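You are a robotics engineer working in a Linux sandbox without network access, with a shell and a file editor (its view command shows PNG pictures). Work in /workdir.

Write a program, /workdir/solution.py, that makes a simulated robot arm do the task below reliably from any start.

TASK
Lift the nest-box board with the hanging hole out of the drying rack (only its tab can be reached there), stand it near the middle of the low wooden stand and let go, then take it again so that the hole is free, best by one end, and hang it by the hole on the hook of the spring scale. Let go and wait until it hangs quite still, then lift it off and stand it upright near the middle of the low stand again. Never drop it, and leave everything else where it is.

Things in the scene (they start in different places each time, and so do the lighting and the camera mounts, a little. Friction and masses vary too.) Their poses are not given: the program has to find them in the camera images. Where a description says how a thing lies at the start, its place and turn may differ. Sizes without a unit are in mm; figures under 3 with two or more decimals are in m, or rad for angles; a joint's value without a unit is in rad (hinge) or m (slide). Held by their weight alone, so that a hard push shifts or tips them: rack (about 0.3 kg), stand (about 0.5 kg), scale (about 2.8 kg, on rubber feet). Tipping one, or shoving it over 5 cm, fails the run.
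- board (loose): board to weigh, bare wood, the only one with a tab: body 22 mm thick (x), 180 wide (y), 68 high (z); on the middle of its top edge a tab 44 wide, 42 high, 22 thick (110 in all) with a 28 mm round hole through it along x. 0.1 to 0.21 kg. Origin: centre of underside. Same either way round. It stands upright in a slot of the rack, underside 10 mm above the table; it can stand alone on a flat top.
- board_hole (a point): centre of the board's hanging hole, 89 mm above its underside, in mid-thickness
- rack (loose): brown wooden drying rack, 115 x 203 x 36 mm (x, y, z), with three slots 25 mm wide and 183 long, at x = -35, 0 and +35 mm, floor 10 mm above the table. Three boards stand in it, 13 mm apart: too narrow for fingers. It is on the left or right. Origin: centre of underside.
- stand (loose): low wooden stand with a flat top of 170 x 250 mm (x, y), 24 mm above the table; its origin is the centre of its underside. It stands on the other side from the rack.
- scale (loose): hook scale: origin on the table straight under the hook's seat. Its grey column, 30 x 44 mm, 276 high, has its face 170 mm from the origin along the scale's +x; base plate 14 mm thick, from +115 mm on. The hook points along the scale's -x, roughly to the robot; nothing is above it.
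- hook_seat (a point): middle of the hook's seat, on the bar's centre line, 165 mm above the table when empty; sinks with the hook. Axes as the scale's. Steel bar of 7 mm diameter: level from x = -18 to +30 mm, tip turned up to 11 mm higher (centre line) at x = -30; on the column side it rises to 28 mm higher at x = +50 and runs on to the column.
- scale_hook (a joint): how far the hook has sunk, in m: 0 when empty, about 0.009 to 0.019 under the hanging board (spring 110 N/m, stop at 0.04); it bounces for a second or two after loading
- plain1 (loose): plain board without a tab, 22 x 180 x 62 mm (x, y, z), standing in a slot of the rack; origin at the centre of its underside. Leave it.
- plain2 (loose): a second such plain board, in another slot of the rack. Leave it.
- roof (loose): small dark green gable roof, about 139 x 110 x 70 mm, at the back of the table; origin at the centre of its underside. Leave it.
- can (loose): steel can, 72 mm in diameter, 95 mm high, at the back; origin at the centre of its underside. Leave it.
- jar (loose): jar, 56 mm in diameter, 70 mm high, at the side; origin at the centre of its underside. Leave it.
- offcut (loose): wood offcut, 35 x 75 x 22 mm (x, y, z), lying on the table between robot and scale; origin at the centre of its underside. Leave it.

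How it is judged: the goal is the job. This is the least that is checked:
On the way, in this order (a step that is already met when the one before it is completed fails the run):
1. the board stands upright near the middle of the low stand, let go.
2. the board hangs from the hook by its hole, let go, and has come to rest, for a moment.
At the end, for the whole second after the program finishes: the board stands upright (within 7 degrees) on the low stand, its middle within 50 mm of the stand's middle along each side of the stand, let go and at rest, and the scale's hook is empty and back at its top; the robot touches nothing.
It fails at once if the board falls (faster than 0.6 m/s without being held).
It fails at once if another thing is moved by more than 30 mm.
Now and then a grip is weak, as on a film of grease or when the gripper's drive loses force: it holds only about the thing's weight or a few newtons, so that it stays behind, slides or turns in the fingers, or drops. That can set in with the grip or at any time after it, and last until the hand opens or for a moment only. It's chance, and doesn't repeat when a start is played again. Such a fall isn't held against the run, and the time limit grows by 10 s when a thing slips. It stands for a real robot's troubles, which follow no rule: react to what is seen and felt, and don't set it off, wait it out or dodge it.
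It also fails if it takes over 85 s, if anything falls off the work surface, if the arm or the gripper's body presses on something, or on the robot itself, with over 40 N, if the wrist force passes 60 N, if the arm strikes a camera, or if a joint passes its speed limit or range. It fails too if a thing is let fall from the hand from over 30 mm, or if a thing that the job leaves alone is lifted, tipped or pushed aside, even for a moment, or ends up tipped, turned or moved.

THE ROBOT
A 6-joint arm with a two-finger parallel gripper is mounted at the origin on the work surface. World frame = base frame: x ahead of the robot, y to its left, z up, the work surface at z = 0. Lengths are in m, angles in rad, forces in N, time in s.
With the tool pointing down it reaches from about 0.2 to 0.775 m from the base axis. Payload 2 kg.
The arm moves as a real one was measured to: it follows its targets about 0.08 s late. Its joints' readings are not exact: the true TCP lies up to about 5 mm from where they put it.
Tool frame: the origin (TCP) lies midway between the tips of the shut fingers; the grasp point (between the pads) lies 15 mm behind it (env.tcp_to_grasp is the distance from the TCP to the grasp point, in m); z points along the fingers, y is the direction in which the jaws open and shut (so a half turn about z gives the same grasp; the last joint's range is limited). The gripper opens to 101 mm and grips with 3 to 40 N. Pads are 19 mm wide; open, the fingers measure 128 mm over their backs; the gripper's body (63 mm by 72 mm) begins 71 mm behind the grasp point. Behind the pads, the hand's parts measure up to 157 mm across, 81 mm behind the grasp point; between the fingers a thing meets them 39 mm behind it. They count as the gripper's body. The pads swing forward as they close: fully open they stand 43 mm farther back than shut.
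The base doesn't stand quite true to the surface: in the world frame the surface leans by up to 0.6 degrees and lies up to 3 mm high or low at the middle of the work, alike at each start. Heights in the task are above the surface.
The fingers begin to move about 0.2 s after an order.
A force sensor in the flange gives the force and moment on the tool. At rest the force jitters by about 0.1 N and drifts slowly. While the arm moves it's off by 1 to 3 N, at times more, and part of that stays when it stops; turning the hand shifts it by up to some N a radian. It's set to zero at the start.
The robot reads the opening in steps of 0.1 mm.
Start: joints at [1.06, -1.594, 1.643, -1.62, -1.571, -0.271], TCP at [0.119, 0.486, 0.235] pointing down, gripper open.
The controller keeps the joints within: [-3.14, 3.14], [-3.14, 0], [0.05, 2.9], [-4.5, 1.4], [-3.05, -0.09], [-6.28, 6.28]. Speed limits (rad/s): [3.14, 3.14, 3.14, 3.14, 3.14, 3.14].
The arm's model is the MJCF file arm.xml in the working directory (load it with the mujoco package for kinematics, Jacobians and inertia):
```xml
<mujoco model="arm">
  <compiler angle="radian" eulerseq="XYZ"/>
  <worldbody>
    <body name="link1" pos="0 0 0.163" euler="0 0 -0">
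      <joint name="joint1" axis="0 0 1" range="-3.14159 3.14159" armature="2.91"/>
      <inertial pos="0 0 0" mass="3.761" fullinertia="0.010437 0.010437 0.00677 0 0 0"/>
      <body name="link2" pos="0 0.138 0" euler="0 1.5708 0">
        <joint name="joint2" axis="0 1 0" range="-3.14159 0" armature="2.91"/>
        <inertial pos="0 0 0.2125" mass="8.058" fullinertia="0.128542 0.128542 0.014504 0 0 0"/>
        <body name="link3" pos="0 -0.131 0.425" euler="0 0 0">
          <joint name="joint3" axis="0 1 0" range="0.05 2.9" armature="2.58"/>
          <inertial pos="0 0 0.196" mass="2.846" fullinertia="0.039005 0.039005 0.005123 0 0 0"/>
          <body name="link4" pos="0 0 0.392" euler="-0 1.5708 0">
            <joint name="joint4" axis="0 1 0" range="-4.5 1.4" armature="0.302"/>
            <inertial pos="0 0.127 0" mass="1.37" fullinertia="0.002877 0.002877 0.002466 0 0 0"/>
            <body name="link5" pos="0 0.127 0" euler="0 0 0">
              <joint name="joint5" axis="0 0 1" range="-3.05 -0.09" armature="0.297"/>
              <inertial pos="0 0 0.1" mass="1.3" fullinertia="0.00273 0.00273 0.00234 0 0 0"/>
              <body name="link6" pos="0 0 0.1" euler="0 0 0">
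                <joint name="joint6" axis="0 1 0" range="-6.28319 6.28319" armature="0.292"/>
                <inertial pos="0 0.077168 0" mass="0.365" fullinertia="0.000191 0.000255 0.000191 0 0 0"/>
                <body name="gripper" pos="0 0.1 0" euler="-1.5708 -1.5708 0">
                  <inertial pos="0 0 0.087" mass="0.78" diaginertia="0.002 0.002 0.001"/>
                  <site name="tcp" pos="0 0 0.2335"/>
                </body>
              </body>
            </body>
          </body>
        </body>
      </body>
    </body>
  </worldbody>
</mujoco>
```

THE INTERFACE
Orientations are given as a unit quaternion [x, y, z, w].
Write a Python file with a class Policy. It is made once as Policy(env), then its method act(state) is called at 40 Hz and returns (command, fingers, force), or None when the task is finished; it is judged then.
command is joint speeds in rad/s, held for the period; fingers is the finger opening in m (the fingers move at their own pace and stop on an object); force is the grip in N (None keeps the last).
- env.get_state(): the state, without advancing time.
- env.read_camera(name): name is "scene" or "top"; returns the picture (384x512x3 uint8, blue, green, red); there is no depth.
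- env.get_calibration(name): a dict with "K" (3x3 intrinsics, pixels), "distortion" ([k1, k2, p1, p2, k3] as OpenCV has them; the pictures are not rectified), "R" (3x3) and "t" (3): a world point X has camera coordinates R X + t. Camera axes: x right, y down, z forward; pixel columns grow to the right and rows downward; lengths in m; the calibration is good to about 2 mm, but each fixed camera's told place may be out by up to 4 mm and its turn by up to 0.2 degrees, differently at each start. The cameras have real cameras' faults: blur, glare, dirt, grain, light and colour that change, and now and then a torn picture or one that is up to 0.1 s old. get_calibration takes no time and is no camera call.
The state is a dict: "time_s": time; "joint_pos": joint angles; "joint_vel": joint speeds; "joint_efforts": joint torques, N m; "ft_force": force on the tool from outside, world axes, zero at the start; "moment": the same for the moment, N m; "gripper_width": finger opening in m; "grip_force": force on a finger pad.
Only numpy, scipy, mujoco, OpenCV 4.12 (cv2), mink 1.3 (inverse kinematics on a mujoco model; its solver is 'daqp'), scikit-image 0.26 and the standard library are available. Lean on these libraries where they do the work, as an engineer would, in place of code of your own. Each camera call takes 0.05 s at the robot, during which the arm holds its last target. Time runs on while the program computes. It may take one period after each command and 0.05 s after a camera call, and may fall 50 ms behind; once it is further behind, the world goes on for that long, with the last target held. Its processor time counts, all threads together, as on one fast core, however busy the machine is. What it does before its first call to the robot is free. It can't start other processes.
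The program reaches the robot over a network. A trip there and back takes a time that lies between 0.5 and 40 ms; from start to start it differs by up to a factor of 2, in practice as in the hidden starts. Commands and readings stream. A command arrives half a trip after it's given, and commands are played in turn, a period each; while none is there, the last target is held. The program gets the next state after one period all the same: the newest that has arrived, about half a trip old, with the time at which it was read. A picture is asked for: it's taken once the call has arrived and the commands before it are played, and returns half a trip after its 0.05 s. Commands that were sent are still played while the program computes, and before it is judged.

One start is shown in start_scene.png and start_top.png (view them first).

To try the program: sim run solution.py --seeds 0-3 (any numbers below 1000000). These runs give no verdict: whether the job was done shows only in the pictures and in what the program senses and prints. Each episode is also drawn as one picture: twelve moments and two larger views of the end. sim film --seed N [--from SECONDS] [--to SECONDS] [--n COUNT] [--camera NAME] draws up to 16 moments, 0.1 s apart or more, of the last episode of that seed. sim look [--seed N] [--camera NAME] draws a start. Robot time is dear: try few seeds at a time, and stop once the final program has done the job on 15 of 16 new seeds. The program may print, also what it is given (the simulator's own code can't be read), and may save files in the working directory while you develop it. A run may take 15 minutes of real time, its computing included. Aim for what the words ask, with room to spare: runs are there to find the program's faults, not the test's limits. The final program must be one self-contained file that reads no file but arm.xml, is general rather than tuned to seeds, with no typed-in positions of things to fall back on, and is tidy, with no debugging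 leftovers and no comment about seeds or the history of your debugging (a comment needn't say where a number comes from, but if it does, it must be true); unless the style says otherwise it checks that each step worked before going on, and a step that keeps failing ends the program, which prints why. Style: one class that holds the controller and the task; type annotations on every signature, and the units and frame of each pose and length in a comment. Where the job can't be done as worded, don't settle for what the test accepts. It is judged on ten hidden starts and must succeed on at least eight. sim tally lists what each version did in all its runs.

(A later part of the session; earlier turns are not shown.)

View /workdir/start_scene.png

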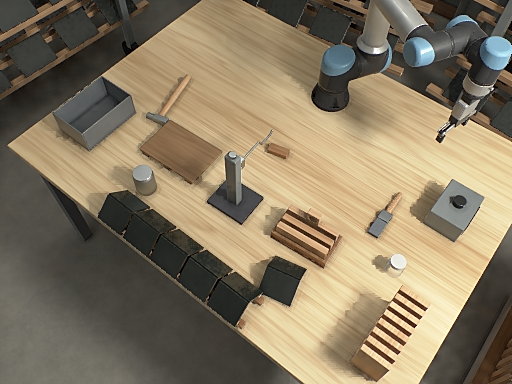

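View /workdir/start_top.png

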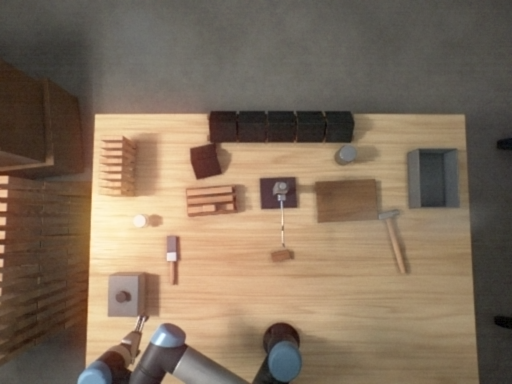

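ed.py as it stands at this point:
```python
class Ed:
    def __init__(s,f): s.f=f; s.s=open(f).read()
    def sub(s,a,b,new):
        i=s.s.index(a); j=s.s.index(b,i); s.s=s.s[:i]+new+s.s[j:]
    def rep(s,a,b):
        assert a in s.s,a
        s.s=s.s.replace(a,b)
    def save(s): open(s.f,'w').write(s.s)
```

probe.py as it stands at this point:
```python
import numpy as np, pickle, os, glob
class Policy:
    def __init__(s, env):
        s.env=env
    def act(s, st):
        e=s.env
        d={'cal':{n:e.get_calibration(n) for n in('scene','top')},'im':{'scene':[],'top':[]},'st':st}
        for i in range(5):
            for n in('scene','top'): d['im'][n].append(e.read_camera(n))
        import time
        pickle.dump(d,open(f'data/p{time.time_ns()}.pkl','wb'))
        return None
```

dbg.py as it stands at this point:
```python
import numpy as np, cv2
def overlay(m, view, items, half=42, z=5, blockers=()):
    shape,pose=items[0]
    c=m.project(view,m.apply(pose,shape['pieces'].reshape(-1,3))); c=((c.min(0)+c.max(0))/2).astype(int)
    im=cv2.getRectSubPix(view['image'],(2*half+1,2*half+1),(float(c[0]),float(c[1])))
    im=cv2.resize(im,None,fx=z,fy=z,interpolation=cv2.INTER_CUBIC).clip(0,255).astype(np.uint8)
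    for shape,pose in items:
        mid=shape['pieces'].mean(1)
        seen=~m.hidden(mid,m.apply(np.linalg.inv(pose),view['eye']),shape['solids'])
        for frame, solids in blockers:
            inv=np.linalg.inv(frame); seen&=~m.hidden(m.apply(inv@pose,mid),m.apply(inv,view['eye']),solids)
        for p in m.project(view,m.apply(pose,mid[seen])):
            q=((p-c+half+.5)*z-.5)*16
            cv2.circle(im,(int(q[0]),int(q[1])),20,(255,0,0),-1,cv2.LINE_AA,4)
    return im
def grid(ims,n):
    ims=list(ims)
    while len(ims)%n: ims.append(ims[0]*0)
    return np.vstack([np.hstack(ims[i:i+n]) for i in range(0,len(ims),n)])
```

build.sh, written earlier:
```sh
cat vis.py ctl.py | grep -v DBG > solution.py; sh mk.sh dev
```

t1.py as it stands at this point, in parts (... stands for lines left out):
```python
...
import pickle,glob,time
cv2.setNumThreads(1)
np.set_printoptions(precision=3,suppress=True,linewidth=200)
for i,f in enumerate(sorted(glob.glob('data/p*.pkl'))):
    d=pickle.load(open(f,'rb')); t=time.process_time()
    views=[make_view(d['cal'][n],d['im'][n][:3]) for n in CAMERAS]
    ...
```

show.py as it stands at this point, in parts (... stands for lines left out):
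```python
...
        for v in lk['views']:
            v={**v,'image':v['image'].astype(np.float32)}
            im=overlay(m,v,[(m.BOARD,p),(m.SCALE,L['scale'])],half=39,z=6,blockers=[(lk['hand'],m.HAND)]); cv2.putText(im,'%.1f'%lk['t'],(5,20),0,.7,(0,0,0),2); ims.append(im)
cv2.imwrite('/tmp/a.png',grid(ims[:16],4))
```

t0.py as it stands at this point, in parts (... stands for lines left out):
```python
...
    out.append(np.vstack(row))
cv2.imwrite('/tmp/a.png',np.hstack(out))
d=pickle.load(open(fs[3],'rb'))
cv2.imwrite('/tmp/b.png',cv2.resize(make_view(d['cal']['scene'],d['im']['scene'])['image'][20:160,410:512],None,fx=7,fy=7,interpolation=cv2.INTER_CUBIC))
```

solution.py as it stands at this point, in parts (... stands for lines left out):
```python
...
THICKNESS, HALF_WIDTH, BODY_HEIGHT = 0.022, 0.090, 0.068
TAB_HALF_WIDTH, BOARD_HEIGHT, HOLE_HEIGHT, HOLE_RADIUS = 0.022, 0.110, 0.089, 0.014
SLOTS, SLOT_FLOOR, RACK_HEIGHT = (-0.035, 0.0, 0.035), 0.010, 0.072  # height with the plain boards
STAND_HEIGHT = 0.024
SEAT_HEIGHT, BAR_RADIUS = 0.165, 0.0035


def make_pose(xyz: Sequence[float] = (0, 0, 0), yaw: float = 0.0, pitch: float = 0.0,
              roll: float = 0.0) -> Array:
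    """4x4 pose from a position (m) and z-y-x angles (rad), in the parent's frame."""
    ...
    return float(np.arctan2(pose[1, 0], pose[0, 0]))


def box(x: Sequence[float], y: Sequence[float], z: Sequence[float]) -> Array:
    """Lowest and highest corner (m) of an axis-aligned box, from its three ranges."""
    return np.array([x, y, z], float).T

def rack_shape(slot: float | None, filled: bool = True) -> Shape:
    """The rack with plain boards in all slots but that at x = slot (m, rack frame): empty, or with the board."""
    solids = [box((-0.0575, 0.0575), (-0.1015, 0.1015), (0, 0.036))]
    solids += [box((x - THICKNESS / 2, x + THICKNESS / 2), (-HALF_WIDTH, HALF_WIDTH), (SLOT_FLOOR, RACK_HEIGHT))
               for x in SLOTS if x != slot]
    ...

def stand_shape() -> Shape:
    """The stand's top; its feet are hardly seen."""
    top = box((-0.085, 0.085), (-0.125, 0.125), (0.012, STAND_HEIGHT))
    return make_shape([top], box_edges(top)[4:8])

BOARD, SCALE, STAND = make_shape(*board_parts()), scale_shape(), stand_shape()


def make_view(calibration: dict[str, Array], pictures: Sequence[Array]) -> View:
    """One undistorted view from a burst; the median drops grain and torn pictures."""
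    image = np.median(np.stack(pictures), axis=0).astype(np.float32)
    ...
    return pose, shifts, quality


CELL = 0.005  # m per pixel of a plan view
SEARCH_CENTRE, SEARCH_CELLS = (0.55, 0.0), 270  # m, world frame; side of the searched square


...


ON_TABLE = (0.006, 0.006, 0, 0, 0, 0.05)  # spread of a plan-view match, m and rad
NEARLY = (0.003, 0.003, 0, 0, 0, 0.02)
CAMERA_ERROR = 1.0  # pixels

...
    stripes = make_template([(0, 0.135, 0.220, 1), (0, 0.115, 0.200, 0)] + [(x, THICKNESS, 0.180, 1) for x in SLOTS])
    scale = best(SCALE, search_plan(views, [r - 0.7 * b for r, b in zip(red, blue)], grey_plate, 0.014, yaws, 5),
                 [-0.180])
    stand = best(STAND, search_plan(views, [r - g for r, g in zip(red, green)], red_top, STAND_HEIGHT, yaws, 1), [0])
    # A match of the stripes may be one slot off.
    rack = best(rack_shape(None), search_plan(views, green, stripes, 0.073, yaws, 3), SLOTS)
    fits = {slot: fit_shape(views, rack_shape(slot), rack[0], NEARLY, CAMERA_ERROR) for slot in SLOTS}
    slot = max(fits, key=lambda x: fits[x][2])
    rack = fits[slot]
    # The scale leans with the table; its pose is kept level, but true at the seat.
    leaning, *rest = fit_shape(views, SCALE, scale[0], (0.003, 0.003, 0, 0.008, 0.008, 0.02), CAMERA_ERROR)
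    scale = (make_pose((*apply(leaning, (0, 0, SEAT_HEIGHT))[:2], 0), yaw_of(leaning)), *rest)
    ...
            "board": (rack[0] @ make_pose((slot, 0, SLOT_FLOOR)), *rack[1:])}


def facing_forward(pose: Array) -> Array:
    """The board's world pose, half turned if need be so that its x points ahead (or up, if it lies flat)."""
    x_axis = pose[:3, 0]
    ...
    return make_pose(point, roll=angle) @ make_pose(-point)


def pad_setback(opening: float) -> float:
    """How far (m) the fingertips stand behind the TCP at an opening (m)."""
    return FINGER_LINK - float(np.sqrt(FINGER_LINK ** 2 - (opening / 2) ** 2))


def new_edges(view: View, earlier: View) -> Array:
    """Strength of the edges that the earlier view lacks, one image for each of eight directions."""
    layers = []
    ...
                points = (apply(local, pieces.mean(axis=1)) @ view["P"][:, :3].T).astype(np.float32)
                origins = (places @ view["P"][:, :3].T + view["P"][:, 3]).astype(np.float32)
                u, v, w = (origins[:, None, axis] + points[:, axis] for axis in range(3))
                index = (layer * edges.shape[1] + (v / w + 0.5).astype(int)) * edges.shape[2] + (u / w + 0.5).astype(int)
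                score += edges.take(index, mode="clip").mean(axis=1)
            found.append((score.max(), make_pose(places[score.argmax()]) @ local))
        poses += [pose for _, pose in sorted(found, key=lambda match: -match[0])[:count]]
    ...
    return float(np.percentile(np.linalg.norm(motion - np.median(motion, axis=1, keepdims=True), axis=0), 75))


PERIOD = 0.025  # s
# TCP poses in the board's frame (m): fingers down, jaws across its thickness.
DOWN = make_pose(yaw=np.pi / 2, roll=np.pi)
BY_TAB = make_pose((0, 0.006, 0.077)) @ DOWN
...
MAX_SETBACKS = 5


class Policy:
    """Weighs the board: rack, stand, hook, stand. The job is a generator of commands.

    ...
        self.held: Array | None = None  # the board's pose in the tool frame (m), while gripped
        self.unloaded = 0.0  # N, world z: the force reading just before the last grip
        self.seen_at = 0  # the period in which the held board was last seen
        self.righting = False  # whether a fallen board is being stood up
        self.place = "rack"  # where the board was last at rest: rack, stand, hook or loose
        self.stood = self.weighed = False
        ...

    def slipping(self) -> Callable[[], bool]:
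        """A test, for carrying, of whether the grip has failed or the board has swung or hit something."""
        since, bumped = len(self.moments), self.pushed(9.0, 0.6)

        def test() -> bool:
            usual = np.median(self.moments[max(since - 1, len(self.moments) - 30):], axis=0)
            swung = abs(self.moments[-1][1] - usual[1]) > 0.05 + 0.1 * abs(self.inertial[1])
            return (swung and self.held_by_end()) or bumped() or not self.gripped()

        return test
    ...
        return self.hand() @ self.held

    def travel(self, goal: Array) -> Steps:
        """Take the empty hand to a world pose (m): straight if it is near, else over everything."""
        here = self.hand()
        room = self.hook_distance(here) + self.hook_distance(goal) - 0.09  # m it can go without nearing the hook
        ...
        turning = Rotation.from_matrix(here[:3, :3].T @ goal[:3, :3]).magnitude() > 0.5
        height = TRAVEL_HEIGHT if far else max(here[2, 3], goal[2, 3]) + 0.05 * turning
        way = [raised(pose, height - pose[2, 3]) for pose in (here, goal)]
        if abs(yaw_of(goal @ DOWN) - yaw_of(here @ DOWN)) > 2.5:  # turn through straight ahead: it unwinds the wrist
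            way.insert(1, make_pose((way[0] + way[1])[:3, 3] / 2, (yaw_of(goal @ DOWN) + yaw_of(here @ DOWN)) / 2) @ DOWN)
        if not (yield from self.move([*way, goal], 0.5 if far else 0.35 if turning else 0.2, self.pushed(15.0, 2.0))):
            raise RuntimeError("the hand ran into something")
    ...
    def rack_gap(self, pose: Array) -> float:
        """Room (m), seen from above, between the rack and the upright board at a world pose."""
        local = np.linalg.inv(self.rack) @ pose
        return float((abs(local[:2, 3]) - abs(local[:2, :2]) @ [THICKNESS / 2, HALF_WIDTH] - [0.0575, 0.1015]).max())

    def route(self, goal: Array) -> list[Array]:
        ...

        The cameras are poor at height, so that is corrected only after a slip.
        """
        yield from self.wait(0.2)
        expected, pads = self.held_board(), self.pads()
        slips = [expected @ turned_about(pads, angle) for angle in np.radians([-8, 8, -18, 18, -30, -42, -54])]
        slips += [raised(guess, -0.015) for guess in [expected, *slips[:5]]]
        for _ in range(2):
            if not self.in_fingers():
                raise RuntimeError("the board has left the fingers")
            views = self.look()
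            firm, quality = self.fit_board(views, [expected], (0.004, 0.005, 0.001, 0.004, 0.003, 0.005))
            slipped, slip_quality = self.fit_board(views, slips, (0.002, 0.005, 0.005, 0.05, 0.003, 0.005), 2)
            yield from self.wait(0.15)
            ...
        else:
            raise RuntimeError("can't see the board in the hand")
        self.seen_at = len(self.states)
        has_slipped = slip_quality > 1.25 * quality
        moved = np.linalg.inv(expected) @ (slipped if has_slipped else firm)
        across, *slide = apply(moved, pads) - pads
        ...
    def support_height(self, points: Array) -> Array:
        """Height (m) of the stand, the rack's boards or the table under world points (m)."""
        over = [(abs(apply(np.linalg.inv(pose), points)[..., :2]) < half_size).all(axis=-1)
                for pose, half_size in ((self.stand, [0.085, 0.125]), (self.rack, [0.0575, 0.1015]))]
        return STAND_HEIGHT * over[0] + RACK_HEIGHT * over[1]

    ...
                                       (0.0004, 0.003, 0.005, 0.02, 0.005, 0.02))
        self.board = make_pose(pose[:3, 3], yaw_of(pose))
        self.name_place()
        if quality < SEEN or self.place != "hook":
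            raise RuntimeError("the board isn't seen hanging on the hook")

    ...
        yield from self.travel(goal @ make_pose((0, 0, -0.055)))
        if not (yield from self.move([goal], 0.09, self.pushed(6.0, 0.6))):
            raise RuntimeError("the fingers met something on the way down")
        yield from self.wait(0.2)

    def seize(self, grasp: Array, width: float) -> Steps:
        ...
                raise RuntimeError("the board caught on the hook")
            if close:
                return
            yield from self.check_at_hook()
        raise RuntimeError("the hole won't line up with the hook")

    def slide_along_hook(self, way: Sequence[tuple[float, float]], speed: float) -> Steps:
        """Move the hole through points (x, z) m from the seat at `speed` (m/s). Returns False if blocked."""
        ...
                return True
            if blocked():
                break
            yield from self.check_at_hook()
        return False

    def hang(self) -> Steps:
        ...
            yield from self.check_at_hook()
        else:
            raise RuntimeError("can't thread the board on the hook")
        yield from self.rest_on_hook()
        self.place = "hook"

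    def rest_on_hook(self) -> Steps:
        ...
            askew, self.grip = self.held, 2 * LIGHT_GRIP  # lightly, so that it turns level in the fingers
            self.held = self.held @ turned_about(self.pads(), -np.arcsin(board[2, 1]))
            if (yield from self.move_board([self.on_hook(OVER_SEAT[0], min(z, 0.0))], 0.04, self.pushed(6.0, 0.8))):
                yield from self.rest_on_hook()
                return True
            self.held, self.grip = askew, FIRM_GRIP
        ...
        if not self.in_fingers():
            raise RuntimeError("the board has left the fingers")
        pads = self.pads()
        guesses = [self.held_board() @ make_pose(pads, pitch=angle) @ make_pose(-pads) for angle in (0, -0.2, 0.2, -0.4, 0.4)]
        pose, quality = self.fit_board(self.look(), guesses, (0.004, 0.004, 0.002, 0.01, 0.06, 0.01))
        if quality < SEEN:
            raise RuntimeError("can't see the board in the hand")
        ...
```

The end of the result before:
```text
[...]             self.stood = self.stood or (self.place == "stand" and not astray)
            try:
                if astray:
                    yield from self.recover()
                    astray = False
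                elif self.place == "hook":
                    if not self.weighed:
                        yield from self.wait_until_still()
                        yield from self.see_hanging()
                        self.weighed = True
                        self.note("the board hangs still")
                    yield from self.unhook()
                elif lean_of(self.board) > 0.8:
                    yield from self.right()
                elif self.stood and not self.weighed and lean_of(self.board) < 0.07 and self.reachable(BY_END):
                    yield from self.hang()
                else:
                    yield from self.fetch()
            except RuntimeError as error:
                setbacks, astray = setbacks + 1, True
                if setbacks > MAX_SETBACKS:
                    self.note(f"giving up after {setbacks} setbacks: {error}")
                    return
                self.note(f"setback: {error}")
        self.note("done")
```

```bash
cd /workdir; python - <<'E'
from ed import Ed
e=Ed('ctl.py')
e.rep('''        since, bumped = len(self.moments), self.pushed(9.0, 0.6)
''','''        since, bumped = len(self.moments), self.pushed(9.0, 0.6)
        just_seen = since - self.seen_at < 40
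        sagged = just_seen and abs(self.moments[-1][1] - self.seen_moment) > 0.045
''')
e.rep("return (swung and self.held_by_end())","return ((swung or sagged) and self.held_by_end())")
e.rep('''            views = self.look()
            firm, quality''','''            views, self.seen_moment = self.look(), self.moments[-1][1]
            firm, quality''')
e.rep('''        self.righting = False  # whether''','''        self.seen_moment = 0.0  # N m about the jaws' axis at that time
        self.righting = False  # whether''')
e.rep('''        yield from self.wait(0.2)
        expected, pads''','''        yield from self.wait(0.25)
        expected, pads''')
e.rep("has_slipped = slip_quality > 1.25 * quality","has_slipped = slip_quality > quality + max(0.25 * quality, 0.15)")
e.rep('''        yield from self.rest_on_hook()
        self.place = "hook"''','''        yield from self.check_at_hook()
        yield from self.rest_on_hook()
        self.place = "hook"''')
e.rep('if quality < SEEN or self.place != "hook"','if quality < SEEN + 0.1 or self.place != "hook"')
e.rep('''                index = (layer * edges.shape[1] + (v / w + 0.5).astype(int)) * edges.shape[2] + (u / w + 0.5).astype(int)
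                score += edges.take(index, mode="clip").mean(axis=1)''','''                row, column = (v / w + 0.5).astype(int), (u / w + 0.5).astype(int)
                score += edges.take((layer * edges.shape[1] + row) * edges.shape[2] + column, mode="clip").mean(axis=1)''')
e.rep('''        if abs(yaw_of(goal @ DOWN) - yaw_of(here @ DOWN)) > 2.5:  # turn through straight ahead: it unwinds the wrist
            way.insert(1, make_pose((way[0] + way[1])[:3, 3] / 2, (yaw_of(goal @ DOWN) + yaw_of(here @ DOWN)) / 2) @ DOWN)''','''        yaws = [yaw_of(pose @ DOWN) for pose in way]
        if np.ptp(yaws) > 2.5:  # turn through straight ahead, which keeps the last joint in its range
            way.insert(1, make_pose((way[0] + way[1])[:3, 3] / 2, np.mean(yaws)) @ DOWN)''')
e.rep('''@ make_pose(-pads) for angle in (0, -0.2''','''@ make_pose(-pads)
                   for angle in (0, -0.2''')
e.rep("((self.stand, [0.085, 0.125]), (self.rack, [0.0575, 0.1015]))","((self.stand, STAND_HALF_SIZE), (self.rack, RACK_HALF_SIZE))")
e.rep("- [0.0575, 0.1015]).max()","- RACK_HALF_SIZE).max()")
e.rep("straight if it is near, else over everything.\"\"\"","straight if it is near, else over everything.\"\"\"")
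e.rep("def facing_forward","def facing_forward")
e.rep("PERIOD = 0.025  # s\n","# ---------------------------------------------------------------------- the robot and its job\n\nPERIOD = 0.025  # s\n")
e.rep("def new_edges","# ---------------------------------------------------------------------- watching the loose board\n\ndef new_edges")
# pose helpers move up beside the other geometry
i=e.s.index("def facing_forward"); j=e.s.index("def pad_setback"); helpers=e.s[i:j]; k=e.s.index("# -----",j); pad=e.s[j:k]
e.s=e.s[:i]+e.s[k:]
e.rep("class Policy:",pad+"class Policy:")
e.save()
e=Ed('vis.py')
e.rep("def box(x:",helpers+"# ---------------------------------------------------------------------- what the things look like\n\ndef box(x:")
e.rep("def make_pose","# ---------------------------------------------------------------------- poses\n\ndef make_pose")
e.rep("def make_view","# ---------------------------------------------------------------------- fitting shapes to pictures\n\ndef make_view")
e.rep("CELL = 0.005","# ---------------------------------------------------------------------- finding things at the start\n\nCELL = 0.005")
e.rep("STAND_HEIGHT = 0.024\n","RACK_HALF_SIZE, STAND_HALF_SIZE, STAND_HEIGHT = (0.0575, 0.1015), (0.085, 0.125), 0.024\n")
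e.rep("box((-0.0575, 0.0575), (-0.1015, 0.1015), (0, 0.036))","box(*np.outer(RACK_HALF_SIZE, (-1, 1)), (0, 0.036))")
e.rep("box((-0.085, 0.085), (-0.125, 0.125), (0.012","box(*np.outer(STAND_HALF_SIZE, (-1, 1)), (0.012")
e.rep('''    stand = best(STAND, search_plan(views, [r - g for r, g in zip(red, green)], red_top, STAND_HEIGHT, yaws, 1), [0])
''','')
e.rep('''    # The scale leans with''','''    matches = search_plan(views, [r - g for r, g in zip(red, green)], red_top, STAND_HEIGHT, yaws, 3)
    stand = best(STAND, [match for match in matches if match[1][1, 3] * rack[0][1, 3] < 0], [0])  # on the other side
    # The scale leans with''')
e.rep("NEARLY = (0.003, 0.003, 0, 0, 0, 0.02)","NEARLY = (0.003, 0.003, 0, 0, 0, 0.02)  # the same for a pose that has been fitted before")
e.rep("SEARCH_CENTRE, SEARCH_CELLS = (0.55, 0.0), 270  # m, world frame; side of the searched square","SEARCH_CENTRE, SEARCH_CELLS = (0.55, 0.0), 270  # the square searched, over the arm's reach: m, world; cells")
e.save()
E
sh build.sh; awk 'length>120{print FILENAME": "FNR": "length}' solution.py; mv data/p*.pkl old/; sim run probe.py --seeds 100-131 | tail -1
cat > t9.py <<'E'
import solution as m, numpy as np, cv2, pickle, glob
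from dbg import *
np.set_printoptions(precision=3,suppress=True,linewidth=200)
ims=[]
for i,f in enumerate(sorted(glob.glob('data/p*.pkl'))):
    d=pickle.load(open(f,'rb')); views=[m.make_view(d['cal'][n],d['im'][n]) for n in m.CAMERAS]
    o=m.locate_fixtures(views); sx=(np.linalg.inv(o['rack'][0])@o['board'][0])[0,3]
    qs=sorted(m.fit_shape(views,m.rack_shape(x),o['rack'][0],m.NEARLY,1)[2] for x in m.SLOTS)
    print(i,*[f'{k} {p[:2,3]} {np.degrees(m.yaw_of(p)):5.1f} q{q:.2f}' for k,(p,s,q) in list(o.items())[:3]],'slot %.3f margin %.2f'%(sx,qs[2]/qs[1]))
    v=views[0]; im=cv2.resize(v['image'].astype(np.uint8),None,fx=1.6,fy=1.6)
    for k,sh in (('scale',m.SCALE),('stand',m.STAND),('board',m.BOARD)):
        p,s,_=o[k]; mid=sh['pieces'].mean(1); seen=~m.hidden(mid,m.apply(np.linalg.inv(p),v['eye']),sh['solids'])
        for q in m.project(m.shifted(v,s[0]),m.apply(p,mid[seen])): cv2.circle(im,(int(q[0]*1.6+.8),int(q[1]*1.6+.8)),1,(255,0,0),-1)
    ims.append(im[130:450,170:640])
cv2.imwrite('/tmp/a.png',grid(ims[:16],4));cv2.imwrite('/tmp/b.png',grid(ims[16:],4))
E
python t9.py
```

View /tmp/a.png

View /tmp/b.png

```text
32 run
0 scale [0.49  0.028]  26.1 q1.72 stand [0.491 0.324]   5.8 q1.14 rack [ 0.532 -0.239]  12.4 q0.76 slot 0.035 margin 1.35
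1 scale [0.495 0.023]  14.7 q1.61 stand [ 0.425 -0.366] -13.9 q1.09 rack [0.42  0.211] -11.8 q0.93 slot -0.035 margin 1.28
2 scale [ 0.516 -0.075]  -0.2 q1.32 stand [ 0.442 -0.226]  14.0 q0.98 rack [0.432 0.334] -15.6 q0.83 slot 0.035 margin 1.30
3 scale [ 0.538 -0.175]  14.6 q1.34 stand [ 0.423 -0.311]   2.5 q1.10 rack [0.383 0.25 ]  -6.7 q0.95 slot -0.035 margin 1.31
4 scale [0.48  0.102] -18.8 q1.74 stand [ 0.573 -0.296]   1.3 q1.27 rack [0.587 0.306]   0.0 q0.92 slot 0.035 margin 1.22
5 scale [ 0.537 -0.031]  -2.7 q1.40 stand [0.475 0.36 ]  -4.0 q1.12 rack [ 0.512 -0.23 ]  12.9 q0.74 slot -0.035 margin 1.22
6 scale [ 0.502 -0.046] -11.7 q1.45 stand [ 0.454 -0.179]  -2.8 q0.94 rack [0.485 0.372] -12.7 q0.85 slot 0.035 margin 1.31
7 scale [ 0.513 -0.013]  -3.8 q1.56 stand [ 0.485 -0.296]  16.7 q1.01 rack [0.493 0.286]   8.2 q0.94 slot 0.035 margin 1.26
8 scale [0.464 0.011]  -2.3 q1.62 stand [ 0.542 -0.262]  13.6 q0.91 rack [0.583 0.328]  -5.3 q0.85 slot 0.035 margin 1.23
9 scale [ 0.561 -0.041]  -2.6 q1.48 stand [0.556 0.219]   0.5 q1.10 rack [ 0.559 -0.376]  -5.3 q0.73 slot 0.035 margin 1.26
10 scale [ 0.455 -0.105]   4.7 q1.60 stand [0.566 0.197]   7.0 q1.33 rack [ 0.516 -0.339]  -0.0 q0.78 slot 0.035 margin 1.33
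11 scale [0.462 0.008]  -9.9 q1.65 stand [ 0.444 -0.258]  16.1 q0.95 rack [0.399 0.302]   5.8 q0.99 slot -0.035 margin 1.31
12 scale [ 0.466 -0.006]   4.8 q1.56 stand [ 0.512 -0.25 ]   3.3 q1.12 rack [0.486 0.316]   7.3 q0.87 slot 0.035 margin 1.26
13 scale [ 0.526 -0.058] -11.5 q1.46 stand [ 0.505 -0.32 ]  -7.9 q0.91 rack [0.504 0.26 ] -16.2 q0.86 slot 0.035 margin 1.24
14 scale [ 0.55  -0.141]   0.3 q1.20 stand [0.391 0.253]   0.9 q0.85 rack [ 0.383 -0.275]   7.1 q0.64 slot -0.035 margin 1.37
15 scale [ 0.537 -0.063]   2.7 q1.26 stand [0.552 0.348]  -3.1 q0.99 rack [ 0.505 -0.24 ]  11.0 q0.69 slot -0.035 margin 1.29
16 scale [0.484 0.007] -19.9 q1.47 stand [ 0.593 -0.369]  -3.6 q0.85 rack [0.617 0.175]  -4.8 q0.84 slot 0.000 margin 1.21
17 scale [0.471 0.006]  -6.2 q1.51 stand [ 0.414 -0.209]   1.4 q0.73 rack [0.39  0.366]  15.7 q0.75 slot -0.035 margin 1.33
18 scale [ 0.506 -0.019] -13.8 q1.68 stand [0.479 0.406]  15.1 q1.35 rack [ 0.451 -0.206]  -9.7 q0.92 slot -0.035 margin 1.19
19 scale [ 0.477 -0.059] -29.1 q1.41 stand [ 0.352 -0.276]  -3.1 q1.05 rack [0.376 0.245] -14.3 q0.92 slot 0.000 margin 1.41
20 scale [ 0.536 -0.026]  20.7 q1.49 stand [ 0.609 -0.248]  -4.8 q0.68 rack [0.627 0.279]   5.4 q0.99 slot -0.035 margin 1.27
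21 scale [ 0.439 -0.102]   8.5 q1.38 stand [ 0.554 -0.356]  -3.7 q0.80 rack [0.557 0.17 ]   2.9 q0.96 slot -0.035 margin 1.29
22 scale [0.524 0.021]  10.1 q1.46 stand [ 0.53  -0.184] -14.7 q0.80 rack [0.528 0.355] -10.4 q0.79 slot 0.000 margin 1.25
23 scale [0.534 0.054]  -8.1 q1.30 stand [0.516 0.239]  -7.6 q0.96 rack [ 0.483 -0.275] -10.6 q0.63 slot -0.035 margin 1.24
24 scale [ 0.464 -0.102] -15.9 q1.42 stand [0.598 0.185]   3.2 q1.12 rack [ 0.589 -0.367]   8.5 q0.66 slot 0.035 margin 1.29
25 scale [0.424 0.105] -19.3 q1.68 stand [ 0.528 -0.243]  13.4 q0.90 rack [0.58  0.296] -10.9 q0.80 slot 0.000 margin 1.21
26 scale [0.489 0.022]  18.1 q1.69 stand [ 0.439 -0.31 ]  15.4 q1.21 rack [0.429 0.296]  16.7 q1.03 slot 0.000 margin 1.25
27 scale [ 0.436 -0.129]   4.1 q1.19 stand [ 0.77  -0.151]   1.9 q0.41 rack [0.427 0.283]  14.3 q0.85 slot -0.035 margin 1.30
28 scale [0.466 0.079]  -0.5 q1.40 stand [0.543 0.317]  12.0 q1.13 rack [ 0.503 -0.235]  -3.2 q0.68 slot -0.000 margin 1.24
29 scale [ 0.494 -0.069]  11.3 q1.51 stand [0.395 0.325]  -4.7 q1.40 rack [ 0.423 -0.197]  13.7 q0.86 slot -0.035 margin 1.37
30 scale [0.515 0.047]  -0.8 q1.63 stand [0.389 0.31 ]   0.6 q1.39 rack [ 0.413 -0.223]  -3.0 q0.87 slot 0.000 margin 1.26
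31 scale [ 0.51  -0.055] -29.0 q1.65 stand [ 0.401 -0.325]   9.2 q1.07 rack [0.46  0.233]  13.1 q1.02 slot 0.035 margin 1.23
```

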